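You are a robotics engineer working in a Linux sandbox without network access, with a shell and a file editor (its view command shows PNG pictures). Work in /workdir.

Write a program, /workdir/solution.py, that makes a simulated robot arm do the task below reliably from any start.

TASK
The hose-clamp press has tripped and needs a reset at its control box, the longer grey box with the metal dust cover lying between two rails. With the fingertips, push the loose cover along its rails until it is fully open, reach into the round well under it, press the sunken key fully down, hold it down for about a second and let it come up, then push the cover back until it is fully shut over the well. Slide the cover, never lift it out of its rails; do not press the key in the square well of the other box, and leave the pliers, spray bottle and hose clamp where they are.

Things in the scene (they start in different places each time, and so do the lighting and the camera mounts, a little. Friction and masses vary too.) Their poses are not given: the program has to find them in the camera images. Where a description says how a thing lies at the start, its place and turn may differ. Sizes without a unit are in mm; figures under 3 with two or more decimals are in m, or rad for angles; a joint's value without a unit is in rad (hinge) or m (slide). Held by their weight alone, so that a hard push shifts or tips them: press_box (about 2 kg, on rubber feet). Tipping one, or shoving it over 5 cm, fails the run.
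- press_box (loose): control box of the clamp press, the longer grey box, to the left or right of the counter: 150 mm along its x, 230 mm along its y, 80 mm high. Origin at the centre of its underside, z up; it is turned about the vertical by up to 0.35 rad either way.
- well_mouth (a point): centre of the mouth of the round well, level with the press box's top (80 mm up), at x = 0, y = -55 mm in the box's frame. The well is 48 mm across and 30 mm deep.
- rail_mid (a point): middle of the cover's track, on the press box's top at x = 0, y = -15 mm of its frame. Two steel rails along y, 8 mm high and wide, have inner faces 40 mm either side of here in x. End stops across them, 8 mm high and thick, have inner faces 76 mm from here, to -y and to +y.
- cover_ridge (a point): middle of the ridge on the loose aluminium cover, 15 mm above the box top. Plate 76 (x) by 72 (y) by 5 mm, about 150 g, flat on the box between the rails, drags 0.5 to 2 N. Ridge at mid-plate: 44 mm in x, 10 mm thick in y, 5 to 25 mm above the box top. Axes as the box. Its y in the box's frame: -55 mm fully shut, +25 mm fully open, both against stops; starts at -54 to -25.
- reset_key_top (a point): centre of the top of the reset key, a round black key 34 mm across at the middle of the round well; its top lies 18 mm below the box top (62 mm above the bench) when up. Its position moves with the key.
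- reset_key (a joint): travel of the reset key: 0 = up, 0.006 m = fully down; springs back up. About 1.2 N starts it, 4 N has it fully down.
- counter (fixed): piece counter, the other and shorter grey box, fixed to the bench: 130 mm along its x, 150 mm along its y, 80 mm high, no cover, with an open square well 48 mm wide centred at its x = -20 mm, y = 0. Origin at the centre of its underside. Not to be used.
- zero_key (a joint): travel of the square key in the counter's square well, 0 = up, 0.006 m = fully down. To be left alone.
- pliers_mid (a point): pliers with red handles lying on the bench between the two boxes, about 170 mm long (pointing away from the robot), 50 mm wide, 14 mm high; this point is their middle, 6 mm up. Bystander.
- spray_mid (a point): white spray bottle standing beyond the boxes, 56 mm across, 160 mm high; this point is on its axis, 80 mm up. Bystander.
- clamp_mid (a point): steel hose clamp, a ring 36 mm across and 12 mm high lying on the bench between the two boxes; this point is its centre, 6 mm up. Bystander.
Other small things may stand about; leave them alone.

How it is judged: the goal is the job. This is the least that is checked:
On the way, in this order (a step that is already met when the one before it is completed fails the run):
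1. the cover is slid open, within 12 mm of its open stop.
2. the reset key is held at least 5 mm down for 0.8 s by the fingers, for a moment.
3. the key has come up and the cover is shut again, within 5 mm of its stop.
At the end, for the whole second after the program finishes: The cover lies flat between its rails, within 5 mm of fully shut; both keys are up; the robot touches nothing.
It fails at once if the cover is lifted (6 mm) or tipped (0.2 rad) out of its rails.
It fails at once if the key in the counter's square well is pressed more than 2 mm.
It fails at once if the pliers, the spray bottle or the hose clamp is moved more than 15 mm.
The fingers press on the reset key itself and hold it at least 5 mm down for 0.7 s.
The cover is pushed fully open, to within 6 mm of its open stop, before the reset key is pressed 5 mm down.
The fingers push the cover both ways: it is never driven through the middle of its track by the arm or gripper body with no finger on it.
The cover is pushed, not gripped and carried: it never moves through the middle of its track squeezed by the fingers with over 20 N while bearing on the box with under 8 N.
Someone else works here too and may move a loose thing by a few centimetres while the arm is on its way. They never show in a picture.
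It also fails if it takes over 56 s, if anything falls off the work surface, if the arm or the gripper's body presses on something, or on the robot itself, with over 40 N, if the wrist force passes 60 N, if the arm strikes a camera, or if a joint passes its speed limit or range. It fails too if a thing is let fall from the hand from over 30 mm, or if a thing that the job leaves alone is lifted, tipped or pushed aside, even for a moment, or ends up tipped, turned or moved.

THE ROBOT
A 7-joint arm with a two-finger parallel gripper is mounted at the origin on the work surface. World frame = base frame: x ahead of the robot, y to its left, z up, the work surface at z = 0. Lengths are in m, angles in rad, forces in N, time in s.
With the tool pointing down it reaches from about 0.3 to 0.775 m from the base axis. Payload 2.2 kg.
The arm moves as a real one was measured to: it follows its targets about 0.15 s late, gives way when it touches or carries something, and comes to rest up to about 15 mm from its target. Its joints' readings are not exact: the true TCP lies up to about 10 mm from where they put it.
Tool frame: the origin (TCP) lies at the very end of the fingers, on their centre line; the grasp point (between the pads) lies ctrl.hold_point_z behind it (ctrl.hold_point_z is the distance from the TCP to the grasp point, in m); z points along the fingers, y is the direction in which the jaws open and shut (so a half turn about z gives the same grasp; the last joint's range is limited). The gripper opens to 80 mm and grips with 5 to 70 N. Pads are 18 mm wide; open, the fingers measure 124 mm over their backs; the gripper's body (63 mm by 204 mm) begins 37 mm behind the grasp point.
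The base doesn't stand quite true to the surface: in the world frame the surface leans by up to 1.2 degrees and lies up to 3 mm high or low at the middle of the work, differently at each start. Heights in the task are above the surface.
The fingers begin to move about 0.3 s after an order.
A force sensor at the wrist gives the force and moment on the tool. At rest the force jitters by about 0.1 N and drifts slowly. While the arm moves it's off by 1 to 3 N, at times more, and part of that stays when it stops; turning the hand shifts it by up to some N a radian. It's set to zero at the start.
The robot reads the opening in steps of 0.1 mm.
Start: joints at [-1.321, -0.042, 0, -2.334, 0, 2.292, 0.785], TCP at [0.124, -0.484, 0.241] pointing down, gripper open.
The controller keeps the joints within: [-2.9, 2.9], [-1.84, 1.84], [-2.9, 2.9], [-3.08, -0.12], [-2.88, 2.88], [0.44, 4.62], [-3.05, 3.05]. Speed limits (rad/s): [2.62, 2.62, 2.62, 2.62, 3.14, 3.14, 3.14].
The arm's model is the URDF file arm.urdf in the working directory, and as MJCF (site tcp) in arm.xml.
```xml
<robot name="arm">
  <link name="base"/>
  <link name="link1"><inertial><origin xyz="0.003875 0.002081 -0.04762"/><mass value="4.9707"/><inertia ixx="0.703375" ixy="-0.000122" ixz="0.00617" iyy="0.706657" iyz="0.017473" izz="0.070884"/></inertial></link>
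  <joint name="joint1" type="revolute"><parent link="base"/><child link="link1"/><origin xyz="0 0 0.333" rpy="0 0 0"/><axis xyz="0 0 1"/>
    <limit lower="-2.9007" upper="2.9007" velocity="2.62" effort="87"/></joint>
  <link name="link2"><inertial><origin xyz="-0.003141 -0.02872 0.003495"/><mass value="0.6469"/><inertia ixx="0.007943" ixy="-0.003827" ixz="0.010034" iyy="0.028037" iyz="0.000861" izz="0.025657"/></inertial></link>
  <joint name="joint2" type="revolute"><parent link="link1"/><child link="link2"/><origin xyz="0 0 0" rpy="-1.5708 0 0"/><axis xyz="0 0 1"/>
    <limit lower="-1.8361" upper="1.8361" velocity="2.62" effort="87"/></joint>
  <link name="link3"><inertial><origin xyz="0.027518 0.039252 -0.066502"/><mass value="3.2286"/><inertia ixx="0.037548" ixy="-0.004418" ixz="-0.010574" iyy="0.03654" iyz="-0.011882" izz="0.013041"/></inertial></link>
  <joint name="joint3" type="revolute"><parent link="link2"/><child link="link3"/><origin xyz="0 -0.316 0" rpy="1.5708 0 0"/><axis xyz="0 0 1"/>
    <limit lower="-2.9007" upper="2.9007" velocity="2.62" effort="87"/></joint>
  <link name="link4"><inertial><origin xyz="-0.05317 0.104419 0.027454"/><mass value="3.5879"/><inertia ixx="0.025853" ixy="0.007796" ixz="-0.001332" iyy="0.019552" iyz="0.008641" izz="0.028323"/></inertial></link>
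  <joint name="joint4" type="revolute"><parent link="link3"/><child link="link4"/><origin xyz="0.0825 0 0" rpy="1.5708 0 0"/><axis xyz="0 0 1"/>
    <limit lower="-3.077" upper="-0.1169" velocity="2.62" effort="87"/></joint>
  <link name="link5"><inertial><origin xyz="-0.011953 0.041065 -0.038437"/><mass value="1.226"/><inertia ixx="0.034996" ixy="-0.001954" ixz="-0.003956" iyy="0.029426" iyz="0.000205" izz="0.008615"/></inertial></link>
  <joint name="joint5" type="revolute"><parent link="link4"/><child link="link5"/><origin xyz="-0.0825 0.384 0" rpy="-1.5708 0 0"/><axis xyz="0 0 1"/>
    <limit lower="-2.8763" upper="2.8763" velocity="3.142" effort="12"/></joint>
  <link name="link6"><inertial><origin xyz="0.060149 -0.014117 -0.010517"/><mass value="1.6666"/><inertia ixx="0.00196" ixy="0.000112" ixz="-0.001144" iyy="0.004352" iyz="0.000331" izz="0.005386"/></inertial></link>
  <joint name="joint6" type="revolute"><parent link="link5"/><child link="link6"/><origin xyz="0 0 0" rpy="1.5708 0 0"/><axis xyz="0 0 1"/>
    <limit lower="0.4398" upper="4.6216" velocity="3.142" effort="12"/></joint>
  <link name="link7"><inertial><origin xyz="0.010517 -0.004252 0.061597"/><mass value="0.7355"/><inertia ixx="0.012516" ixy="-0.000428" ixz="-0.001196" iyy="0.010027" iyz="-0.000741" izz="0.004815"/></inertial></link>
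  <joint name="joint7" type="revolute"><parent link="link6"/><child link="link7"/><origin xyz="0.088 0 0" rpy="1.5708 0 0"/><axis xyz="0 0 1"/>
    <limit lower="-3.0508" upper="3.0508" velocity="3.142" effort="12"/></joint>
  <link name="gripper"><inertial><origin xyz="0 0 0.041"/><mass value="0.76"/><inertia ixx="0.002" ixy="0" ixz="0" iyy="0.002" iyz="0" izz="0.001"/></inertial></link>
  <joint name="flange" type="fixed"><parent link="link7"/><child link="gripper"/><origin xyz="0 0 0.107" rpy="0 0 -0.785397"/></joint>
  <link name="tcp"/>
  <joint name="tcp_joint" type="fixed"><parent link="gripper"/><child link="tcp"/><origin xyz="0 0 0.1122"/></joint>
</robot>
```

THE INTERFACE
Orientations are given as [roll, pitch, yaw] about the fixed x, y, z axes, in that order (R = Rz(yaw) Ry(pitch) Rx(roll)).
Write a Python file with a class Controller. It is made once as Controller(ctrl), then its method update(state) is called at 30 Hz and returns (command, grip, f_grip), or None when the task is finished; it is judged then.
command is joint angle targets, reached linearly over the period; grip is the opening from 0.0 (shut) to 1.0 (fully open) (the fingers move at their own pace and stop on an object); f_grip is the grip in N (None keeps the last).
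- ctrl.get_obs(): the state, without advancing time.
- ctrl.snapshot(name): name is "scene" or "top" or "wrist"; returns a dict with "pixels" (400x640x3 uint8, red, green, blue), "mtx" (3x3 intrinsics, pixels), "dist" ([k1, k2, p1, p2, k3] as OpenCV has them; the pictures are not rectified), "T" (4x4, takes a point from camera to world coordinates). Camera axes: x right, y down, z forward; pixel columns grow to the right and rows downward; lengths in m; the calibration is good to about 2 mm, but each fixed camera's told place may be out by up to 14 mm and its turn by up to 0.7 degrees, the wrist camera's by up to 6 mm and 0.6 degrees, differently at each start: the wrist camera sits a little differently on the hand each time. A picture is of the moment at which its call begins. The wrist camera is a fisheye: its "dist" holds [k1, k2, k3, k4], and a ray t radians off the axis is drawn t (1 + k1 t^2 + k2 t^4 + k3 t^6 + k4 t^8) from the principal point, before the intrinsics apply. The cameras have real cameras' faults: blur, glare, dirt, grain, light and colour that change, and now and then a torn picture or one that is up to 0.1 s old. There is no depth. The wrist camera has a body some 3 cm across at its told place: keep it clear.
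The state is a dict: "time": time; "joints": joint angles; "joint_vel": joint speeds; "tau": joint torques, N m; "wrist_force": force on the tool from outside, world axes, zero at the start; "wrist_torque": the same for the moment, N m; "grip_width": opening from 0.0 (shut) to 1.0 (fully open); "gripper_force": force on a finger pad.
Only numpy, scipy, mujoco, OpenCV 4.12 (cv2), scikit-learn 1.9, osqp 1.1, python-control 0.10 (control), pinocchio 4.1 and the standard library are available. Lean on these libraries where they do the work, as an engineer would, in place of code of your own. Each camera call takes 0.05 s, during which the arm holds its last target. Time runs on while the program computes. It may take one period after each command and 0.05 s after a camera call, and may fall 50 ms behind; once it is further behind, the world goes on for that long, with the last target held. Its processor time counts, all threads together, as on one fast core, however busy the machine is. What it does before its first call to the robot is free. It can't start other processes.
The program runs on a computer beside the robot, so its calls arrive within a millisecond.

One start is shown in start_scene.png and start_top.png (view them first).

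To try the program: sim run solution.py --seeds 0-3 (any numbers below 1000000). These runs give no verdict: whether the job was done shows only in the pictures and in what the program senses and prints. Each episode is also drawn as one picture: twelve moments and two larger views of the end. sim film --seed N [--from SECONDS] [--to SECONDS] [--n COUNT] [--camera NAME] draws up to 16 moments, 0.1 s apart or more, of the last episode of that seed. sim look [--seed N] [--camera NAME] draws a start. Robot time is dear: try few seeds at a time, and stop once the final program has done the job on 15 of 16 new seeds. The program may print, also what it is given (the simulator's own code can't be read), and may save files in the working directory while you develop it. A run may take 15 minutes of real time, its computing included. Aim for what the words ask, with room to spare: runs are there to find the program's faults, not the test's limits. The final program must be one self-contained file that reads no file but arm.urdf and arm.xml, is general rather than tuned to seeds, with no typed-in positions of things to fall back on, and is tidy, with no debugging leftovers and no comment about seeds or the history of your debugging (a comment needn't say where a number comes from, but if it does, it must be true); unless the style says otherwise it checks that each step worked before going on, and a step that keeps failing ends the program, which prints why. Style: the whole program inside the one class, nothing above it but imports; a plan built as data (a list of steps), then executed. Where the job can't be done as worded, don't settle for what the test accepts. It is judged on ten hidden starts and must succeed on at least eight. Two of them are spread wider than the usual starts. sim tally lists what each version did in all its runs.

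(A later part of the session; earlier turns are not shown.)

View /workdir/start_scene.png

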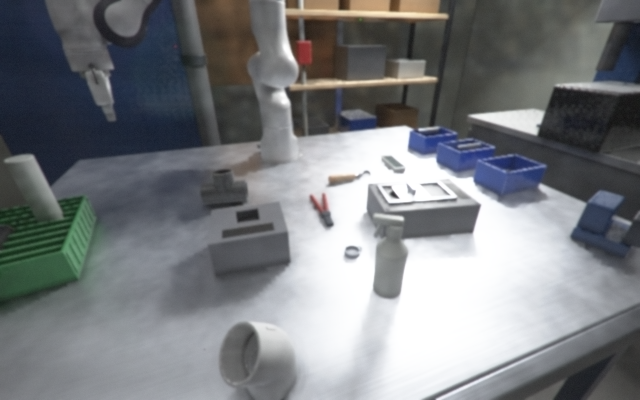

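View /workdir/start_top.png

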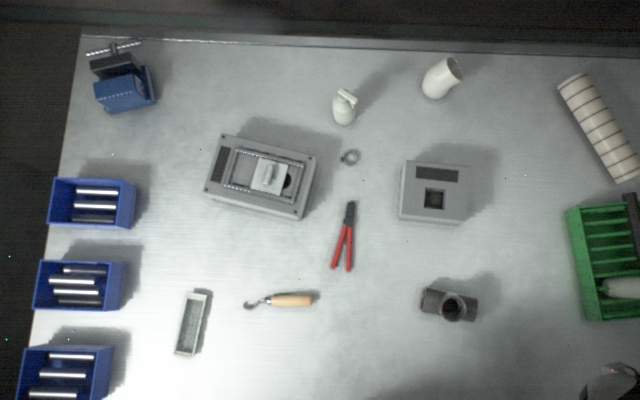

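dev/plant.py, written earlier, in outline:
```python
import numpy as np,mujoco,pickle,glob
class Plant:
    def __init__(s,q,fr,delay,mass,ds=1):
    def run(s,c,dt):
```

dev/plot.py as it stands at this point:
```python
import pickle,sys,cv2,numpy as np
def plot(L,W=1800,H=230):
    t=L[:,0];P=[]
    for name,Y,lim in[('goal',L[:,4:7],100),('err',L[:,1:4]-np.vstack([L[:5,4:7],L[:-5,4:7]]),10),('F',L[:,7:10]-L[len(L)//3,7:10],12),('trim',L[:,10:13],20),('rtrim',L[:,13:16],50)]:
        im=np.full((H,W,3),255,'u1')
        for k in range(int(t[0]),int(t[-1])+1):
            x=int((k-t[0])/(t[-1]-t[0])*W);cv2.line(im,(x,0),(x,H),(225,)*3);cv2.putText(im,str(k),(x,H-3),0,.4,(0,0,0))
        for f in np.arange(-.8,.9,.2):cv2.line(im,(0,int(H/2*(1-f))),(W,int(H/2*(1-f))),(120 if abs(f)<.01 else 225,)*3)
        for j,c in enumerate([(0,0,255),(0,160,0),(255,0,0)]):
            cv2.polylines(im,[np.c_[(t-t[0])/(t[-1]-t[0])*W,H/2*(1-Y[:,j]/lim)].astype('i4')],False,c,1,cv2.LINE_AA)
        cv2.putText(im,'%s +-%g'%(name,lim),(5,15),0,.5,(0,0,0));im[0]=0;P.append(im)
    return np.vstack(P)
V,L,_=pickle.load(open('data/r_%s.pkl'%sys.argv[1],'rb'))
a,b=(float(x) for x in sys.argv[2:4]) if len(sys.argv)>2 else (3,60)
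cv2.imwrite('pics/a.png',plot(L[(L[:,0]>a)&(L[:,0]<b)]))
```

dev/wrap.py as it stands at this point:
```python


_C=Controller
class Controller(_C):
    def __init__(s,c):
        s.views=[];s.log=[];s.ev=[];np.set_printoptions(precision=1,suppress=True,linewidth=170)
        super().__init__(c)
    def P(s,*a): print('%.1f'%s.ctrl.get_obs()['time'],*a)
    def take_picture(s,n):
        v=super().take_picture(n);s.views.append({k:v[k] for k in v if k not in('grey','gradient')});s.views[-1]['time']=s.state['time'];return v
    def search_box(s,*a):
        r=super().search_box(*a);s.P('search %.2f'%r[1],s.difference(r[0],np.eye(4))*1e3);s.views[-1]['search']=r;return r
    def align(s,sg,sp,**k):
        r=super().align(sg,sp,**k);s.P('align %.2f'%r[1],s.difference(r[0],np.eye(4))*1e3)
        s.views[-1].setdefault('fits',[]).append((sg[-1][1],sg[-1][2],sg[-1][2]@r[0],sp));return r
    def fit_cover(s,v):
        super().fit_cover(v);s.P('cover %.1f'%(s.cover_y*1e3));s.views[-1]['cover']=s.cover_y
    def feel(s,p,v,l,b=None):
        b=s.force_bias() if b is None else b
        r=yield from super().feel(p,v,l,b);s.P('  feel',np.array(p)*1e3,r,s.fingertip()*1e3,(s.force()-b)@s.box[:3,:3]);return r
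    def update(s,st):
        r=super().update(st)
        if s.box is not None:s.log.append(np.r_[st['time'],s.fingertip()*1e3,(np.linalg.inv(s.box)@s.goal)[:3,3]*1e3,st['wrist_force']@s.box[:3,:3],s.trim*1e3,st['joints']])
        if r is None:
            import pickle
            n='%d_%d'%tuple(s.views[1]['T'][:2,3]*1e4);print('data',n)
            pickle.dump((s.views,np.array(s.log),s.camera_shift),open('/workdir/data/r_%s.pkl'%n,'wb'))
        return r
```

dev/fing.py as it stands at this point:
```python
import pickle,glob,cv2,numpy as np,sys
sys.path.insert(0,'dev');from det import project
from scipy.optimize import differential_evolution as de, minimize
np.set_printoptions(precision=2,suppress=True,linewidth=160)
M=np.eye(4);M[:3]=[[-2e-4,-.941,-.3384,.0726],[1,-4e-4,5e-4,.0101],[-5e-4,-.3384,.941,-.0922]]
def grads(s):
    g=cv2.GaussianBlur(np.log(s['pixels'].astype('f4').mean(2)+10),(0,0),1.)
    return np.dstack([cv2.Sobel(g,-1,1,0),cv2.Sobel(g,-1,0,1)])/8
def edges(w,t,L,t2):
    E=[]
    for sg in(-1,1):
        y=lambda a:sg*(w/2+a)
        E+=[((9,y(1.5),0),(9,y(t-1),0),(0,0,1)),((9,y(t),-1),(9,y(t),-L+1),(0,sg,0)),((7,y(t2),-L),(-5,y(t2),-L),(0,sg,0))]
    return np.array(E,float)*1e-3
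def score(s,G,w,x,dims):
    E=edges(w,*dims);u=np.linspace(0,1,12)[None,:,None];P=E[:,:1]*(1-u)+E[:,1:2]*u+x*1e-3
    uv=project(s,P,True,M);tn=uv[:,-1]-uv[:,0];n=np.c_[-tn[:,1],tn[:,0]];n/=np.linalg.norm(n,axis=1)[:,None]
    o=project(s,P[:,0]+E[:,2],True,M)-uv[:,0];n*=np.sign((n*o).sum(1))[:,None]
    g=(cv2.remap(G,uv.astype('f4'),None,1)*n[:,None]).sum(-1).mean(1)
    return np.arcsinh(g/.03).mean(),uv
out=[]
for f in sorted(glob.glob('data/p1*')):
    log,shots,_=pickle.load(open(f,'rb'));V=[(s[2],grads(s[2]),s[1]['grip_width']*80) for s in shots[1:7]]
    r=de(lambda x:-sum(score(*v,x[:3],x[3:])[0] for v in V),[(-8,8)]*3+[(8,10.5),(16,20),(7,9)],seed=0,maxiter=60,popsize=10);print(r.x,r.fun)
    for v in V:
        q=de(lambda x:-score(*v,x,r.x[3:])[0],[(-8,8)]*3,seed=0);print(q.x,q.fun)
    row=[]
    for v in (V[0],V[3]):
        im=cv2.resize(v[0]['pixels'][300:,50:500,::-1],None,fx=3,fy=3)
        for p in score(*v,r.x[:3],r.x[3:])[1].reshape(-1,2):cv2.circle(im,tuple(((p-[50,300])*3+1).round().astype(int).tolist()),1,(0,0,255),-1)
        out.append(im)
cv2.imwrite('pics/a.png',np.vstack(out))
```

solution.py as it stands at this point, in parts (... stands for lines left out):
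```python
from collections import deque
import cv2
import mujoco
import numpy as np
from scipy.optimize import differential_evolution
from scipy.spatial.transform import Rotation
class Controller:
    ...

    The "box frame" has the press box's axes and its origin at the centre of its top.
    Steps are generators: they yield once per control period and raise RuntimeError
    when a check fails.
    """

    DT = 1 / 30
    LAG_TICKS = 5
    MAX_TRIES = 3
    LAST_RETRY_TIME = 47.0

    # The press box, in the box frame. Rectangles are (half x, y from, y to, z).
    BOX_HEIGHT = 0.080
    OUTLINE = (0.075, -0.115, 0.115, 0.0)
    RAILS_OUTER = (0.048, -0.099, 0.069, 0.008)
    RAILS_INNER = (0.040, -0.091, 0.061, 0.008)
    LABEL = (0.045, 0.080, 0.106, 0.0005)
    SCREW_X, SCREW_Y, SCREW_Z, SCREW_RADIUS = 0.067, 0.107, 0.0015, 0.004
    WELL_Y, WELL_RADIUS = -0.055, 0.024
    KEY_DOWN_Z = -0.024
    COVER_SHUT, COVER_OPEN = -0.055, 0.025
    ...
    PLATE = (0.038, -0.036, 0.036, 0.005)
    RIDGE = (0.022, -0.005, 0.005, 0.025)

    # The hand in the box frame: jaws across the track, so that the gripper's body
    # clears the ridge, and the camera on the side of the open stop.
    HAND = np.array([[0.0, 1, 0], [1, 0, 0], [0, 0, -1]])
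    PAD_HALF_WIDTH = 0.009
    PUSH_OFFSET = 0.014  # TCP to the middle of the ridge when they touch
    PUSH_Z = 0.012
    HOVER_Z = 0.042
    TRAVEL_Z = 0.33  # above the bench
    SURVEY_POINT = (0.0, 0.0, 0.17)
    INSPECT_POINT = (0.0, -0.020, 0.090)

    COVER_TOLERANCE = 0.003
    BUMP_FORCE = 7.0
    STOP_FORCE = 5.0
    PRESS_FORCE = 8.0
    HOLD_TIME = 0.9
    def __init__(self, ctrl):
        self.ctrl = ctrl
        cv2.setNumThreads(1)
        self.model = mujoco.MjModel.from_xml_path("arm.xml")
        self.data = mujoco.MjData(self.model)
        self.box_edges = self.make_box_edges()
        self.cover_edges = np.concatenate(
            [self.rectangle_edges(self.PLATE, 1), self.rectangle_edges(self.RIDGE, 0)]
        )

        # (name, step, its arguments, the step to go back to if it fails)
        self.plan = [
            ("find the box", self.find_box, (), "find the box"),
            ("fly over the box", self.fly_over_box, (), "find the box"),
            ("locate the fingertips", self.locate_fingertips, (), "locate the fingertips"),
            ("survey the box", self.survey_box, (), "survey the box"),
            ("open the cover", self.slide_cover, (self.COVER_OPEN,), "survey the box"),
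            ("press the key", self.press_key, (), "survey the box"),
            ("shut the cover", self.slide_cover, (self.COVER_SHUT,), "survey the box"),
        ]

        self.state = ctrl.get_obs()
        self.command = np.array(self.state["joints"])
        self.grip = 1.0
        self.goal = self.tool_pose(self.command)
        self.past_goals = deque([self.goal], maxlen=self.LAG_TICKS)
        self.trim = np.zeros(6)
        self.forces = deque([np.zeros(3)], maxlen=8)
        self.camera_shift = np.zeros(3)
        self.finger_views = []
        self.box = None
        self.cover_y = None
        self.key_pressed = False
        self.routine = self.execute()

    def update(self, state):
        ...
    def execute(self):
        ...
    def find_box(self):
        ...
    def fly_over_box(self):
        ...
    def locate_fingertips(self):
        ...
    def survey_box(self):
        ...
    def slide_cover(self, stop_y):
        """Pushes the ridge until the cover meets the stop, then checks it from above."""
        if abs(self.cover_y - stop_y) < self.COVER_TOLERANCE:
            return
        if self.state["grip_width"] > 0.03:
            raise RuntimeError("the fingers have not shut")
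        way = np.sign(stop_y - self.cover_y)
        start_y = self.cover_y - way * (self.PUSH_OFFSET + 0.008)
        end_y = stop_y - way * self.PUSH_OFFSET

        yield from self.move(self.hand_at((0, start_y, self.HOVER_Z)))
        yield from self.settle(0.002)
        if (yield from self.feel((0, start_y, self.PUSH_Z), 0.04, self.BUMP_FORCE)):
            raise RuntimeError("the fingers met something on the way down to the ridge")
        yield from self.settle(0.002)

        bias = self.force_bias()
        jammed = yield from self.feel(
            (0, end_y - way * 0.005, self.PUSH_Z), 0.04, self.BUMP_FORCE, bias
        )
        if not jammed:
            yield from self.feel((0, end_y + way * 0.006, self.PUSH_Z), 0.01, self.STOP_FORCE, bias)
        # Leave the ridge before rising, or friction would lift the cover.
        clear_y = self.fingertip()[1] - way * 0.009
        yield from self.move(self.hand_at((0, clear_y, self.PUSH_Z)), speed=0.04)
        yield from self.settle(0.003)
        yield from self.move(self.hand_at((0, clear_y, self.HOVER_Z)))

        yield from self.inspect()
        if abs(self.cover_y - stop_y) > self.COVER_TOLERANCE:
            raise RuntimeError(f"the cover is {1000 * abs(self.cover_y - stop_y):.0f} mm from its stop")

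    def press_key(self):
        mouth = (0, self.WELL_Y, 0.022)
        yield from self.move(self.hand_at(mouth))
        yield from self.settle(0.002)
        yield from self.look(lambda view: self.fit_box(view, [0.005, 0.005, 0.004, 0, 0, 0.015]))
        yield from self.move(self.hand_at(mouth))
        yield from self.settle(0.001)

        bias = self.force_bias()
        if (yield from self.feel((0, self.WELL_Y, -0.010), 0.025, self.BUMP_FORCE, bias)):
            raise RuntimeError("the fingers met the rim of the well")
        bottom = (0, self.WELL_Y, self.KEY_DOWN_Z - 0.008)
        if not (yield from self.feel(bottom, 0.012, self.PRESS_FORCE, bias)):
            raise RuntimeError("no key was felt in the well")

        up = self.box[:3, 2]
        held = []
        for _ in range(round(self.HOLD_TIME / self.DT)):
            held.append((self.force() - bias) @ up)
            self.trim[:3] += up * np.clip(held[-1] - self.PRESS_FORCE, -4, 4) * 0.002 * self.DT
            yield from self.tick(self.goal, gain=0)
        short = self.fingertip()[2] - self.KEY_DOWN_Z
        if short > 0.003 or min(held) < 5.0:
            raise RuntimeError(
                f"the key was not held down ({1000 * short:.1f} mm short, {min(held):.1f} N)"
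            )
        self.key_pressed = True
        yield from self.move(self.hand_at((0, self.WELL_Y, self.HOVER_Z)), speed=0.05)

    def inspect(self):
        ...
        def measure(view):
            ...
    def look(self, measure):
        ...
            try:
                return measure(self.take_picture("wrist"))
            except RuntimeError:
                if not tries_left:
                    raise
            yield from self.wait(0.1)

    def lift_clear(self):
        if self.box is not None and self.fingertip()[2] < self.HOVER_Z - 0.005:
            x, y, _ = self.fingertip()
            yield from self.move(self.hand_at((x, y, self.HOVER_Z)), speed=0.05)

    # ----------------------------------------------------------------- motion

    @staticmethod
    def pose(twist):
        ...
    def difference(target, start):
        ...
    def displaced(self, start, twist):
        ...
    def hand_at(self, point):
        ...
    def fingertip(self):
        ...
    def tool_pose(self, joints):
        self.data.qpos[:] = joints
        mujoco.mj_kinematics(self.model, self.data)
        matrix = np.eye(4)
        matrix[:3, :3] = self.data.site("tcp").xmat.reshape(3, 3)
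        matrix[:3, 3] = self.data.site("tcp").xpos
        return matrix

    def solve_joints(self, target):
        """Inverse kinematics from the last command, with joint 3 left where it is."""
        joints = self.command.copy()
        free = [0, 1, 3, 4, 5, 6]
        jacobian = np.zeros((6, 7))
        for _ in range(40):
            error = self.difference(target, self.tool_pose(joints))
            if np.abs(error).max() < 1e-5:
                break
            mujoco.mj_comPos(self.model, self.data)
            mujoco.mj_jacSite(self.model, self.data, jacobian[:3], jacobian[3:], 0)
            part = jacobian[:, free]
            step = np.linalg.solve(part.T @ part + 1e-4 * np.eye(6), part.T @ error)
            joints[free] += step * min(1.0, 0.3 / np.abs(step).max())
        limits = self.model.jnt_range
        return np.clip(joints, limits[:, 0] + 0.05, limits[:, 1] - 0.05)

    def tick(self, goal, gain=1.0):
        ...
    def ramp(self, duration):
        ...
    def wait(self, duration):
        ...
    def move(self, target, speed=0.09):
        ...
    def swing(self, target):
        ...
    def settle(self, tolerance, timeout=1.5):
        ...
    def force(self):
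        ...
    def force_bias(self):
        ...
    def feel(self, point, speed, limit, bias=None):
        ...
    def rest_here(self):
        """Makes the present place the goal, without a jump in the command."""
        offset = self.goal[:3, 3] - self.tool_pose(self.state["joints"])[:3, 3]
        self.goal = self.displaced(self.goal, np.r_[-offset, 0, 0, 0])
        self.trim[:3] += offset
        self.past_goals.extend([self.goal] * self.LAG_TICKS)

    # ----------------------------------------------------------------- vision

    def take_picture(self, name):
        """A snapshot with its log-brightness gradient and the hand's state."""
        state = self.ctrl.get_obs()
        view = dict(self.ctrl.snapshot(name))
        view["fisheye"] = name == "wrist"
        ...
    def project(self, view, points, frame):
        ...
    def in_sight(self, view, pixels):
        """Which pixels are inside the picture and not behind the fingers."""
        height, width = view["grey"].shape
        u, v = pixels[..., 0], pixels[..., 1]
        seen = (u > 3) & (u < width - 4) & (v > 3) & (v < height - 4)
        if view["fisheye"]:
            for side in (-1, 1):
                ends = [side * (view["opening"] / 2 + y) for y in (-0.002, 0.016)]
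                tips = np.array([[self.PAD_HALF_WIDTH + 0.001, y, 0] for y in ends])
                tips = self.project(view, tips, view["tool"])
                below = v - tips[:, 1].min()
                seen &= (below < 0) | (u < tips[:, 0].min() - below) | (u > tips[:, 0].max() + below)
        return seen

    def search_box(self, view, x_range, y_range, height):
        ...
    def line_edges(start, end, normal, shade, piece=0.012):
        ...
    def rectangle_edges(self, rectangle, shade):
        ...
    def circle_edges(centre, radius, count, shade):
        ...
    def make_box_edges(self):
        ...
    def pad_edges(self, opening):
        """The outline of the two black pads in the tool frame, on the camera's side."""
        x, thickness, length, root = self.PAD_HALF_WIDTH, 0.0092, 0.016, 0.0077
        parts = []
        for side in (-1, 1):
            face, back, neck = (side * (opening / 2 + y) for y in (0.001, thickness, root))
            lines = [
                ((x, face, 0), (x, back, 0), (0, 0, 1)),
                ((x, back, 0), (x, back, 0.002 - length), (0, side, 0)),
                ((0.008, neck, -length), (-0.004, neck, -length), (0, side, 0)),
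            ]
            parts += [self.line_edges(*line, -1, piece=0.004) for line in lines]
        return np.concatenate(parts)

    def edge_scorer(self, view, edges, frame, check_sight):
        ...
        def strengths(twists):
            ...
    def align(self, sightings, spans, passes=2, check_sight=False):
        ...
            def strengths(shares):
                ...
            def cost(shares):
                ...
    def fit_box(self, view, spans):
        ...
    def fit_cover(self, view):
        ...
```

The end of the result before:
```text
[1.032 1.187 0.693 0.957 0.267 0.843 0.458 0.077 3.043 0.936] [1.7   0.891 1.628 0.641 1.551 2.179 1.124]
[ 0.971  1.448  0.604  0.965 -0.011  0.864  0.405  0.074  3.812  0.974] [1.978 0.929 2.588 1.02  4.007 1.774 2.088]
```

```bash
cd /workdir; python - <<'E'
s=open('solution.py').read()
a=s.index('    def solve_joints');b=s.index('    # ----------------------------------------------------------------- vision')
new='''    def jacobian(self, point):
        """The Jacobian of a point on the hand, at the joints last given to tool_pose."""
        matrix = np.zeros((6, 7))
        mujoco.mj_comPos(self.model, self.data)
        hand = self.model.body("gripper").id
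        mujoco.mj_jac(self.model, self.data, matrix[:3], matrix[3:], point, hand)
        return matrix

    def solve_joints(self, target):
        """Inverse kinematics from the present reference, with joint 3 left where it is."""
        joints = self.references[-1].copy()
        free = [0, 1, 3, 4, 5, 6]
        for _ in range(40):
            tool = self.tool_pose(joints)
            error = self.difference(target, tool)
            if np.abs(error).max() < 1e-6:
                break
            part = self.jacobian(tool[:3, 3])[:, free]
            step = np.linalg.solve(part.T @ part + 1e-4 * np.eye(6), part.T @ error)
            joints[free] += step * min(1.0, 0.3 / np.abs(step).max())
        limits = self.model.jnt_range
        return np.clip(joints, limits[:, 0] + 0.1, limits[:, 1] - 0.1)

    def tick(self, reference, feedback=True):
        """One control period along a joint reference.

        The arm acts as a soft spring about its command, so the command is set off from
        the reference by what it takes to overcome inertia, damping, friction and sag.
        """
        past = self.references
        speed = (reference - past[-1]) / self.DT
        acceleration = (reference - 2 * past[-1] + past[-2]) / self.DT**2
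        error = past[0] - self.state["joints"]
        past.append(reference)
        self.goal = self.tool_pose(reference)

        flange = self.jacobian(self.data.body("gripper").xpos)
        stiffness = flange.T * self.HAND_STIFFNESS @ flange + np.diag(self.JOINT_STIFFNESS)
        damping = flange.T * self.HAND_DAMPING @ flange + np.diag(self.JOINT_DAMPING)
        inertial = np.zeros(7)
        mujoco.mj_crb(self.model, self.data)
        mujoco.mj_mulM(self.model, self.data, inertial, acceleration)
        if feedback:
            self.sag = np.clip(self.sag + self.KI * self.DT * stiffness @ error, -4, 4)
            self.drag = np.tanh((speed + self.LAM * error) / self.V0)
        torque = self.AM * inertial + damping @ speed + self.FF * self.JOINT_FRICTION * self.drag + self.sag
        command = reference + np.linalg.solve(stiffness, torque) + self.KP * error * feedback
        most = 2.2 * self.DT
        self.command = self.command + np.clip(command - self.command, -most, most)
        yield

    def ramp(self, duration, blend):
        """Progress from 0 to 1, one value per period, easing in and out over the blend time."""
        ease = np.hanning(round(blend / self.DT) + 2)
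        rate = np.convolve(np.ones(max(1, round(duration / self.DT))), ease)
        return np.cumsum(rate)[1:-1] / rate.sum()

    def wait(self, duration):
        for _ in range(round(duration / self.DT)):
            yield from self.tick(self.references[-1])

    def move(self, target, speed=0.12, blend=0.4):
        """A straight move."""
        start = self.goal
        twist = self.difference(target, start)
        length = max(np.linalg.norm(twist[:3]), 0.1 * np.linalg.norm(twist[3:]))
        for progress in self.ramp(length / speed, blend):
            yield from self.tick(self.solve_joints(self.displaced(start, twist * progress)))

    def swing(self, target):
        """A long move, straight in joint space."""
        start = self.references[-1]
        travel = self.solve_joints(target) - start
        for progress in self.ramp(np.abs(travel).max() / 1.0, 1.0):
            yield from self.tick(start + travel * progress)

    def settle(self, tolerance, timeout=1.2):
        """Waits until the hand is nearly still and within the tolerance of its goal."""
        places = deque(maxlen=4)
        for _ in range(round(timeout / self.DT)):
            yield from self.wait(self.DT)
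            places.append(self.tool_pose(self.state["joints"])[:3, 3])
            miss = np.linalg.norm(places[-1] - self.goal[:3, 3])
            still = len(places) == 4 and np.linalg.norm(places[-1] - places[0]) < 0.0005
            if still and miss < tolerance:
                return
        if miss > tolerance + 0.003:
            raise RuntimeError(f"the arm rests {1000 * miss:.0f} mm from its goal")

    def force(self):
        return np.mean(list(self.forces)[-2:], axis=0)

    def force_bias(self):
        return np.mean(self.forces, axis=0)

    def feel(self, point, speed, limit, bias=None):
        """Moves to a point of the box frame; stops and returns True if resisted by the limit."""
        bias = self.force_bias() if bias is None else bias
        heading = self.hand_at(point)[:3, 3] - self.goal[:3, 3]
        heading /= np.linalg.norm(heading)
        for _ in self.move(self.hand_at(point), speed, blend=0.25):
            yield
            if (bias - self.force()) @ heading > limit:
                return True
        return False

'''
s=s[:a]+new+s[b:]
s=s.replace('''    LAG_TICKS = 5
''','''    LAG_TICKS = 3
''').replace('''    # The press box, in the box''','''    # The arm's response to its commands, as it fits recorded moves.
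    JOINT_STIFFNESS = np.array([40.0, 30, 50, 25, 35, 25, 10])
    JOINT_DAMPING = np.array([4.0, 6, 5, 5, 3, 2, 1])
    HAND_STIFFNESS = np.array([750.0, 750, 750, 15, 15, 15])
    HAND_DAMPING = np.array([37.0, 37, 37, 2, 2, 2])
    JOINT_FRICTION = np.array([0.95, 1.2, 0.65, 0.95, 0.8, 0.85, 0.45])
    KI,LAM,V0,AM,FF,KP=1.,4.,.01,.8,.85,0.

    # The press box, in the box''')
s=s.replace('''        self.past_goals = deque([self.goal], maxlen=self.LAG_TICKS)
        self.trim = np.zeros(6)
''','''        self.references = deque([self.command] * self.LAG_TICKS, maxlen=self.LAG_TICKS)
        self.sag = np.zeros(7)
        self.drag = np.zeros(7)
''')
open('solution.py','w').write(s)
E
cat > dev/tune.py <<'E'
import sys,numpy as np;sys.path[:0]=['.','dev']
from solution import Controller
from plant import Plant
from multiprocessing import Pool
np.set_printoptions(precision=2,suppress=True,linewidth=170)
Q=np.array([-1.321,-.042,0,-2.334,0,2.292,.785])
def trial(a):
    par,seed=a;r=np.random.default_rng(seed)
    p=Plant(Q,np.array([1,1.3,.65,.96,.95,.86,.45])*r.uniform(.75,1.25,7),r.uniform(.06,.085),r.uniform(2,4),.95)
    class F:
        def get_obs(s):return dict(joints=p.d.qpos.copy(),time=p.d.time,wrist_force=np.zeros(3))
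    C=Controller.__new__(Controller);C.__dict__.update(par);C.__init__(F())
    C.box=C.pose([r.uniform(.44,.65),r.choice([-1,1])*r.uniform(.08,.27),.08,*r.uniform(-.02,.02,2),r.uniform(-.4,.4)]);E=[];L=[];on=[0]
    def mv(pt,tol=None):
        yield from C.move(C.hand_at(pt))
        if tol:yield from C.settle(tol)
    def fl(pt,v):
        on[0]=1;yield from C.feel(pt,v,9);on[0]=0
    def run():
        yield from C.fly_over_box()
        yield from mv(C.INSPECT_POINT,.004);yield from mv((0,-.055,.042),.002);yield from fl((0,-.055,.012),.04);yield from C.settle(.002)
        yield from fl((0,.006,.012),.04);yield from fl((0,.012,.012),.01);yield from fl((0,.002,.012),.04);yield from C.settle(.003);yield from mv((0,.002,.042))
        yield from mv(C.INSPECT_POINT,.004);yield from mv((0,-.055,.022),.002);C.box=C.box@C.pose([.001,.0015,-.001,0,0,.003]);yield from mv((0,-.055,.022),.001)
        yield from fl((0,-.055,-.01),.025);yield from fl((0,-.055,-.024),.012);yield from C.wait(.5);yield from fl((0,-.055,.042),.05)
        yield from mv((0,.047,.042),.002);yield from fl((0,.047,.012),.04);yield from C.settle(.002);yield from fl((0,-.04,.012),.04)
    C.routine=run();G=[]
    try:
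      while (o:=C.update(F().get_obs())) is not None:
        G.append((np.linalg.inv(C.box)@C.goal)[:3,3]);e=(C.fingertip()-G[max(0,len(G)-4)])*1e3
        L.append(np.r_[p.d.time,C.fingertip()*1e3,G[-1]*1e3,C.sag[[0,1,3]],C.drag[[0,1,3]]*10,C.difference(C.goal,C.tool_pose(p.d.qpos))[3:]*1e3])
        if on[0]:E.append(np.linalg.norm(e))
        p.run(o[0],1/30)
    except RuntimeError:return 9,9,40,L
    return np.sqrt(np.mean(np.square(E))),max(E),p.d.time,L
if __name__=='__main__':
    with Pool(4) as P:
        def ev(par):
            R=np.array([r[:3] for r in P.map(trial,[(par,s) for s in range(8)])]);print(par,R.mean(0),R.max(0),flush=True);m=R.mean(0);return m[0]+.4*m[1]+.1*m[2]
        best=dict(KI=1.,LAM=4.,V0=.01,AM=.8,FF=.85,KP=0.,LAG_TICKS=3);b=ev(best)
        for k,vs in [('LAG_TICKS',[4]),('KP',[.3,.6,1.]),('LAM',[1,2,8]),('V0',[.005,.02]),('FF',[.7,1.]),('KI',[.3,.6,2]),('AM',[.5,1]),('LAM',[1,2,4]),('KP',[.3,.6,1.])]:
            for v in vs:
                c=ev({**best,k:v})
                if c<b:b,best=c,{**best,k:v}
        print(best)
E
OMP_NUM_THREADS=1 python dev/tune.py
```

```text
{'KI': 1.0, 'LAM': 4.0, 'V0': 0.01, 'AM': 0.8, 'FF': 0.85, 'KP': 0.0, 'LAG_TICKS': 3} [ 1.02  3.62 54.59] [  1.57   4.85 128.03]
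{'KI': 1.0, 'LAM': 4.0, 'V0': 0.01, 'AM': 0.8, 'FF': 0.85, 'KP': 0.0, 'LAG_TICKS': 4} [ 1.22  3.75 55.15] [  1.82   4.91 128.63]
{'KI': 1.0, 'LAM': 4.0, 'V0': 0.01, 'AM': 0.8, 'FF': 0.85, 'KP': 0.3, 'LAG_TICKS': 3} [ 0.91  3.21 54.5 ] [  1.37   4.24 127.67]
{'KI': 1.0, 'LAM': 4.0, 'V0': 0.01, 'AM': 0.8, 'FF': 0.85, 'KP': 0.6, 'LAG_TICKS': 3} [ 0.89  3.   54.3 ] [  1.3    4.28 127.67]
{'KI': 1.0, 'LAM': 4.0, 'V0': 0.01, 'AM': 0.8, 'FF': 0.85, 'KP': 1.0, 'LAG_TICKS': 3} [ 7.96  8.24 46.44] [ 9.   9.  91.5]
{'KI': 1.0, 'LAM': 1, 'V0': 0.01, 'AM': 0.8, 'FF': 0.85, 'KP': 0.6, 'LAG_TICKS': 3} [ 0.98  3.14 54.4 ] [  1.42   4.19 128.73]
{'KI': 1.0, 'LAM': 2, 'V0': 0.01, 'AM': 0.8, 'FF': 0.85, 'KP': 0.6, 'LAG_TICKS': 3} [ 0.94  3.07 54.47] [  1.35   4.2  128.73]
{'KI': 1.0, 'LAM': 8, 'V0': 0.01, 'AM': 0.8, 'FF': 0.85, 'KP': 0.6, 'LAG_TICKS': 3} [ 0.87  2.8  54.55] [  1.33   4.22 127.67]
{'KI': 1.0, 'LAM': 8, 'V0': 0.005, 'AM': 0.8, 'FF': 0.85, 'KP': 0.6, 'LAG_TICKS': 3} [ 0.76  2.49 54.66] [  1.22   3.98 127.67]
{'KI': 1.0, 'LAM': 8, 'V0': 0.02, 'AM': 0.8, 'FF': 0.85, 'KP': 0.6, 'LAG_TICKS': 3} [ 1.    3.32 54.46] [  1.44   4.63 127.7 ]
{'KI': 1.0, 'LAM': 8, 'V0': 0.005, 'AM': 0.8, 'FF': 0.7, 'KP': 0.6, 'LAG_TICKS': 3} [ 0.97  3.39 54.49] [  1.52   5.1  127.67]
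{'KI': 1.0, 'LAM': 8, 'V0': 0.005, 'AM': 0.8, 'FF': 1.0, 'KP': 0.6, 'LAG_TICKS': 3} [ 0.74  2.08 55.82] [  1.18   2.76 127.67]
{'KI': 0.3, 'LAM': 8, 'V0': 0.005, 'AM': 0.8, 'FF': 1.0, 'KP': 0.6, 'LAG_TICKS': 3} [ 0.79  2.04 55.29] [  1.14   2.85 127.7 ]
{'KI': 0.6, 'LAM': 8, 'V0': 0.005, 'AM': 0.8, 'FF': 1.0, 'KP': 0.6, 'LAG_TICKS': 3} [ 0.73  2.07 55.53] [  1.11   2.77 127.67]
{'KI': 2, 'LAM': 8, 'V0': 0.005, 'AM': 0.8, 'FF': 1.0, 'KP': 0.6, 'LAG_TICKS': 3} [ 0.78  2.33 56.49] [  1.34   3.55 127.73]
{'KI': 0.6, 'LAM': 8, 'V0': 0.005, 'AM': 0.5, 'FF': 1.0, 'KP': 0.6, 'LAG_TICKS': 3} [ 0.81  2.33 56.56] [  1.23   3.32 127.97]
{'KI': 0.6, 'LAM': 8, 'V0': 0.005, 'AM': 1, 'FF': 1.0, 'KP': 0.6, 'LAG_TICKS': 3} [ 0.7   1.95 55.23] [  1.07   2.49 127.67]
{'KI': 0.6, 'LAM': 1, 'V0': 0.005, 'AM': 1, 'FF': 1.0, 'KP': 0.6, 'LAG_TICKS': 3} [ 0.8   2.24 53.98] [  1.01   2.67 127.67]
{'KI': 0.6, 'LAM': 2, 'V0': 0.005, 'AM': 1, 'FF': 1.0, 'KP': 0.6, 'LAG_TICKS': 3} [ 0.74  2.11 54.12] [  0.96   2.65 127.67]
{'KI': 0.6, 'LAM': 4, 'V0': 0.005, 'AM': 1, 'FF': 1.0, 'KP': 0.6, 'LAG_TICKS': 3} [ 0.69  2.06 54.4 ] [  0.92   2.66 127.67]
{'KI': 0.6, 'LAM': 4, 'V0': 0.005, 'AM': 1, 'FF': 1.0, 'KP': 0.3, 'LAG_TICKS': 3} [ 0.7   2.16 54.25] [  0.96   2.74 127.67]
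{'KI': 0.6, 'LAM': 4, 'V0': 0.005, 'AM': 1, 'FF': 1.0, 'KP': 0.6, 'LAG_TICKS': 3} [ 0.69  2.06 54.4 ] [  0.92   2.66 127.67]
{'KI': 0.6, 'LAM': 4, 'V0': 0.005, 'AM': 1, 'FF': 1.0, 'KP': 1.0, 'LAG_TICKS': 3} [ 7.95  8.12 46.3 ] [ 9.   9.  90.4]
{'KI': 0.6, 'LAM': 4, 'V0': 0.005, 'AM': 1, 'FF': 1.0, 'KP': 0.6, 'LAG_TICKS': 3}
```

```bash
cd /workdir; python - <<'E'
s=open('solution.py').read()
s=s.replace('''    def solve_joints(self, target):
        """Inverse kinematics from the present reference, with joint 3 left where it is."""
        joints = self.references[-1].copy()
''','''    def solve_joints(self, target, guess):
        """Inverse kinematics, with joint 3 left where it is."""
        joints = guess.copy()
''')
s=s.replace('''            yield from self.tick(self.solve_joints(self.displaced(start, twist * progress)))
''','''            waypoint = self.displaced(start, twist * progress)
            yield from self.tick(self.solve_joints(waypoint, self.references[-1]))
''')
s=s.replace('''        travel = self.solve_joints(target) - start
''','''        facing = np.r_[np.arctan2(target[1, 3], target[0, 3]), start[1:]]
        travel = self.solve_joints(target, facing) - start
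''')
open('solution.py','w').write(s)
s=open('dev/tune.py').read()
a=s.index('        best=dict')
s=s[:a]+'''        best=dict(KI=.6,LAM=4.,V0=.005,AM=1,FF=1.,KP=0.3,LAG_TICKS=3);b=ev(best)
        for k,vs in [('KP',[0,.5]),('LAM',[1,2,8]),('V0',[.002,.01]),('FF',[.85,.93]),('KI',[.3,1,2]),('LAM',[1,2,4])]:
            for v in vs:
                c=ev({**best,k:v})
                if c<b:b,best=c,{**best,k:v}
        print(best);import pickle;pickle.dump((0,np.array(trial((best,1))[3]),0),open('data/r_t.pkl','wb'))
'''
open('dev/tune.py','w').write(s)
E
sed -i 's/L\[:5,4:7\],L\[:-5,4:7\]/L[:3,4:7],L[:-3,4:7]/' dev/plot.py; OMP_NUM_THREADS=1 python dev/tune.py; python dev/plot.py t
```

View /workdir/pics/a.png

```text
{'KI': 0.6, 'LAM': 4.0, 'V0': 0.005, 'AM': 1, 'FF': 1.0, 'KP': 0.3, 'LAG_TICKS': 3} [ 0.72  1.89 23.99] [ 0.96  2.74 25.07]
{'KI': 0.6, 'LAM': 4.0, 'V0': 0.005, 'AM': 1, 'FF': 1.0, 'KP': 0, 'LAG_TICKS': 3} [ 0.77  1.94 23.9 ] [ 1.08  2.98 24.47]
{'KI': 0.6, 'LAM': 4.0, 'V0': 0.005, 'AM': 1, 'FF': 1.0, 'KP': 0.5, 'LAG_TICKS': 3} [ 0.73  1.87 24.  ] [ 0.93  2.63 25.3 ]
{'KI': 0.6, 'LAM': 1, 'V0': 0.005, 'AM': 1, 'FF': 1.0, 'KP': 0.3, 'LAG_TICKS': 3} [ 0.79  1.96 23.57] [ 1.    2.81 24.27]
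{'KI': 0.6, 'LAM': 2, 'V0': 0.005, 'AM': 1, 'FF': 1.0, 'KP': 0.3, 'LAG_TICKS': 3} [ 0.76  1.9  23.66] [ 0.98  2.78 24.03]
{'KI': 0.6, 'LAM': 8, 'V0': 0.005, 'AM': 1, 'FF': 1.0, 'KP': 0.3, 'LAG_TICKS': 3} [ 0.69  1.92 24.15] [ 0.93  2.78 25.63]
{'KI': 0.6, 'LAM': 4.0, 'V0': 0.002, 'AM': 1, 'FF': 1.0, 'KP': 0.3, 'LAG_TICKS': 3} [ 0.66  1.88 24.36] [ 0.88  2.7  26.6 ]
{'KI': 0.6, 'LAM': 4.0, 'V0': 0.01, 'AM': 1, 'FF': 1.0, 'KP': 0.3, 'LAG_TICKS': 3} [ 0.8   1.98 23.73] [ 1.04  2.97 24.13]
{'KI': 0.6, 'LAM': 4.0, 'V0': 0.002, 'AM': 1, 'FF': 0.85, 'KP': 0.3, 'LAG_TICKS': 3} [ 0.86  2.32 23.72] [ 1.31  3.91 24.33]
{'KI': 0.6, 'LAM': 4.0, 'V0': 0.002, 'AM': 1, 'FF': 0.93, 'KP': 0.3, 'LAG_TICKS': 3} [ 0.7   1.93 23.81] [ 1.08  3.2  24.37]
{'KI': 0.3, 'LAM': 4.0, 'V0': 0.002, 'AM': 1, 'FF': 1.0, 'KP': 0.3, 'LAG_TICKS': 3} [ 0.73  1.94 24.35] [ 0.98  2.65 26.47]
{'KI': 1, 'LAM': 4.0, 'V0': 0.002, 'AM': 1, 'FF': 1.0, 'KP': 0.3, 'LAG_TICKS': 3} [ 0.64  1.93 24.46] [ 0.82  2.69 27.27]
{'KI': 2, 'LAM': 4.0, 'V0': 0.002, 'AM': 1, 'FF': 1.0, 'KP': 0.3, 'LAG_TICKS': 3} [ 0.61  1.94 24.6 ] [ 0.75  2.47 27.33]
{'KI': 2, 'LAM': 1, 'V0': 0.002, 'AM': 1, 'FF': 1.0, 'KP': 0.3, 'LAG_TICKS': 3} [ 0.66  2.04 23.77] [ 0.78  2.49 24.33]
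{'KI': 2, 'LAM': 2, 'V0': 0.002, 'AM': 1, 'FF': 1.0, 'KP': 0.3, 'LAG_TICKS': 3} [ 0.63  2.01 23.94] [ 0.75  2.48 25.03]
{'KI': 2, 'LAM': 4, 'V0': 0.002, 'AM': 1, 'FF': 1.0, 'KP': 0.3, 'LAG_TICKS': 3} [ 0.61  1.94 24.6 ] [ 0.75  2.47 27.33]
{'KI': 2, 'LAM': 2, 'V0': 0.002, 'AM': 1, 'FF': 1.0, 'KP': 0.3, 'LAG_TICKS': 3}
```

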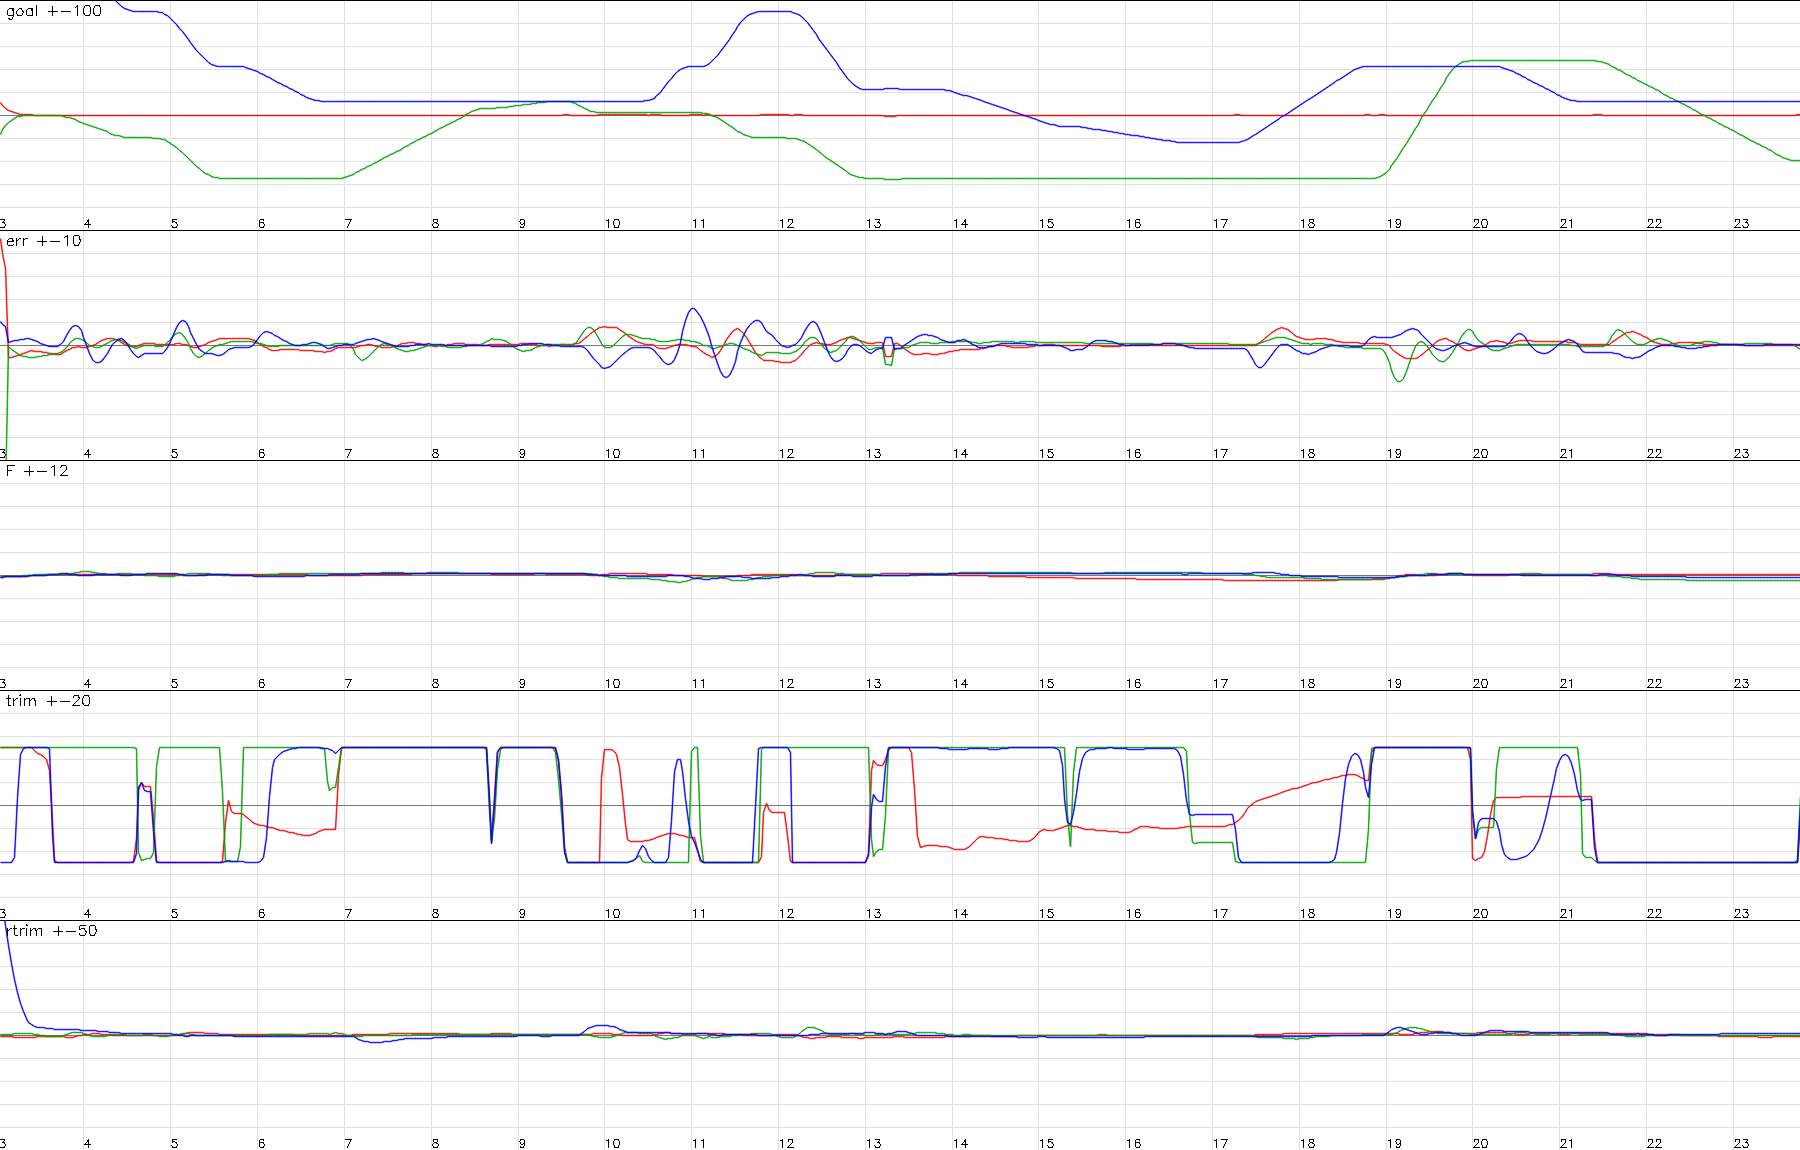

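```bash
cd /workdir; sed -i 's/^def edges(w,t,L,t2):/def edges(w,t,L,t2):\n    L=13.5/; s/return np.array(E,float)\*1e-3/E=np.array(E,float);E[:,:2,2]-=5;return E*1e-3/' dev/fing.py; python dev/fing.py; python - <<'E'
s=open('solution.py').read()
def rep(a,b):
    global s
    assert a in s,a
    s=s.replace(a,b)
rep("    KI,LAM,V0,AM,FF,KP=1.,4.,.01,.8,.85,0.\n","")
rep("[0.95, 1.2, 0.65, 0.95, 0.8, 0.85, 0.45]","[0.95, 1.25, 0.62, 0.93, 0.8, 0.83, 0.43]")
rep("        self.drag = np.zeros(7)\n","        self.in_contact = False\n")
rep("def tick(self, reference, feedback=True):","def tick(self, reference):")
a=s.index("        if feedback:");b=s.index("        most = 2.2")
s=s[:a]+'''        friction = self.JOINT_FRICTION * np.tanh((speed + 2.5 * error) / 0.003)
        if not self.in_contact:
            self.sag = np.clip(self.sag + 1.2 * self.DT * stiffness @ error, -4, 4)
        torque = inertial + damping @ speed + friction + self.sag
        command = reference + np.linalg.solve(stiffness, torque) + 0.3 * error
'''+s[b:]
rep("PUSH_OFFSET + 0.008","PUSH_OFFSET + 0.010")
rep("PUSH_Z = 0.012","PUSH_Z = 0.0115")
rep('''            yield from self.feel((0, end_y + way * 0.006, self.PUSH_Z), 0.01, self.STOP_FORCE, bias)
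''','''            self.in_contact = True
            beyond = (0, end_y + way * 0.007, self.PUSH_Z)
            yield from self.feel(beyond, 0.012, self.STOP_FORCE, bias)
            yield from self.wait(0.1)
''')
rep('''        yield from self.move(self.hand_at((0, clear_y, self.PUSH_Z)), speed=0.04)
''','''        yield from self.move(self.hand_at((0, clear_y, self.PUSH_Z)), speed=0.04)
        self.in_contact = False
''')
rep('''        bottom = (0, self.WELL_Y, self.KEY_DOWN_Z - 0.008)
''','''        self.in_contact = True
        bottom = (0, self.WELL_Y, self.KEY_DOWN_Z - 0.015)
''')
rep('''            self.trim[:3] += up * np.clip(held[-1] - self.PRESS_FORCE, -4, 4) * 0.002 * self.DT
            yield from self.tick(self.goal, gain=0)
''','''            yield from self.wait(self.DT)
''')
rep('''        self.key_pressed = True
''','''        self.key_pressed = True
        yield from self.move(self.hand_at((0, self.WELL_Y, -0.012)), speed=0.04)
        self.in_contact = False
''')
rep('''    def lift_clear(self):
''','''    def lift_clear(self):
        self.in_contact = False
''')
rep('''        x, thickness, length, root = self.PAD_HALF_WIDTH, 0.0092, 0.016, 0.0077
''','''        # The pad's end is rounded: its flat side stops short of the TCP.
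        x, low, high = self.PAD_HALF_WIDTH, -0.005, -0.0185
''')
rep("for y in (0.001, thickness, root))","for y in (0.001, 0.0092, 0.008))")
rep('''                ((x, face, 0), (x, back, 0), (0, 0, 1)),
                ((x, back, 0), (x, back, 0.002 - length), (0, side, 0)),
                ((0.008, neck, -length), (-0.004, neck, -length), (0, side, 0)),
''','''                ((x, face, low), (x, back, low), (0, 0, 1)),
                ((x, back, low), (x, back, high), (0, side, 0)),
                ((0.008, neck, high), (-0.004, neck, high), (0, side, 0)),
''')
rep("[[self.PAD_HALF_WIDTH + 0.001, y, 0] for y in ends]","[[self.PAD_HALF_WIDTH, y, -0.002] for y in ends]")
open('solution.py','w').write(s)
s=open('dev/wrap.py').read()
rep("s.trim*1e3","s.sag[[0,1,3]]*5,s.difference(s.goal,s.tool_pose(st['joints']))[3:]*1e3")
rep("st['joints']])","st['joints'],s.command])")
open('dev/wrap.py','w').write(s)
E
cat solution.py dev/wrap.py > dev/dbg.py; sim run dev/dbg.py --seeds 0-1
```

```text
[-2.09 -3.21 -0.88  9.   18.97  7.85] -14.763193573052357
[-2.08 -3.28 -1.08] -2.1152175648196834
[-2.15 -3.14 -0.9 ] -2.330595870254371
[-2.15 -3.18 -0.89] -2.3714426952559484
[-2.27 -3.25 -0.6 ] -2.6437106189038615
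[-2.27 -3.22 -0.63] -2.6395739737923054
[-2.18 -3.24 -0.72] -2.7300634143818265
[-2.82  2.92 -1.85  8.85 17.54  7.85] -12.283365102769675
[-7.39  6.23  4.15] -2.004458365326416
[-7.9   6.19  4.55] -1.670412327665719
[-7.67  6.09  4.36] -1.610159403513738
[-0.48  2.92 -0.47] -2.3248266893775864
[-2.66  2.92 -1.79] -2.3678374870376646
[-2.6   2.92 -1.86] -2.3027970029708937
seed 0: ran (31.93 s, 0.37 s of it while the program computed)
  peaks (forces smoothed over 0.04 s; joint_speed as a share of its limit): {'wrist_N': 9.91, 'joint_speed': 0.38}
  printed:
    0.5 search 0.53 [ 637.  247.   80.    0.    0. -360.]
    4.1 align 1.98 [-3.7  3.1 -0.9  0.   0.   0. ]
    4.7 search 0.59 [ 632.  234.   80.    0.    0. -320.]
    4.8 align 1.71 [ -2.6   2.    9.8  -9.9  14.6 -28.9]
    6.0 align 1.57 [-0.4  1.4 -1.6 -0.6 -0.4  0.5]
    6.0 cover -31.5
    8.0   feel [  0.  -55.5  11.5] False [ -0.1 -55.2  11. ] [-0.1  0.1 -0.1]
    9.9   feel [ 0.   6.  11.5] False [ 0.   6.4 11.4] [ 0.2 -0.3  0.7]
    10.9   feel [ 0.  18.  11.5] True [-0.  12.3 11.6] [-0.2 -5.2  1.6]
    13.5 align 1.37 [ 0.1  0.3  0.  -8.8  1.  -2.1]
    13.5 cover 24.0
    14.7 align 1.25 [-1.3  1.2  1.7  0.   0.   0.1]
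    16.9   feel [  0. -55. -10.] False [ -0.3 -55.2 -10.2] [0.4 0.1 0. ]
    18.9   feel [  0. -55. -39.] True [ -0.2 -54.9 -25.1] [-3.  -1.   8.2]
    24.5   feel [ 0.  48.  11.5] False [ 0.2 47.7 11.2] [-0.2 -0.4 -0.4]
    27.0   feel [  0.  -36.   11.5] False [ -0.1 -36.4  11.7] [ 0.  -0.2 -0.3]
    28.1   feel [  0.  -48.   11.5] True [ -0.2 -42.4  12.8] [0.  5.1 0.4]
    30.6 align 1.33 [ 1.2 -1.5 -0.7  3.9  4.7  0.1]
    30.6 cover -55.5
    The key was pressed and the cover is shut.
    data 3316_-102
seed 1: ran (32.63 s, 0.47 s of it while the program computed)
  peaks (forces smoothed over 0.04 s; joint_speed as a share of its limit): {'wrist_N': 9.9, 'joint_speed': 0.32}
  printed:
    0.5 search 0.62 [469. -81.  80.   0.   0. 320.]
    4.5 align 2.41 [-2.2 -3.3 -0.8  0.   0.   0. ]
    5.1 search 0.65 [ 480. -112.   80.    0.    0.  280.]
    5.2 align 1.94 [  2.    1.9   6.9 -13.9  19.2  27.4]
    6.6 align 1.97 [ 0.3  1.4 -1.2 -1.8  4.8  1.5]
    6.6 cover -32.5
    8.6   feel [  0.  -56.5  11.5] False [  0.1 -56.2  11. ] [ 0.1  0.5 -0.3]
    10.6   feel [ 0.   6.  11.5] False [ 0.   6.4 11.9] [ 0.  -0.2  0.4]
    11.7   feel [ 0.  18.  11.5] True [-0.  14.  12.2] [-0.2 -5.1  0.6]
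    14.4 align 1.95 [ 0.1  0.1 -0.1 -2.6  2.9 -0.1]
    14.4 cover 26.0
    15.6 align 1.85 [ 0.1  1.3 -0.8  0.   0.   3.5]
    17.7   feel [  0. -55. -10.] False [ -0.  -55.  -10.4] [ 0.   0.1 -0.3]
    19.5   feel [  0. -55. -39.] True [  0.2 -54.7 -24.1] [-2.1  2.3  8. ]
    25.2   feel [ 0.  50.  11.5] False [-0.1 50.2 11.1] [ 0.3  0.1 -0.1]
    27.7   feel [  0.  -36.   11.5] False [ -0.1 -36.5  11.3] [-0.1 -0.3 -0.1]
    28.6   feel [  0.  -48.   11.5] True [ -0.1 -40.5  11.5] [-0.4  5.2  1. ]
    31.3 align 1.72 [-0.2 -1.3  0.8  1.5 -0.5 -3.3]
    31.3 cover -55.5
    The key was pressed and the cover is shut.
    data 3239_180
seed 0 drawn, picture: /workdir/pics/film_8_0.png
seed 1 drawn, picture: /workdir/pics/film_8_1.png
2 run
```

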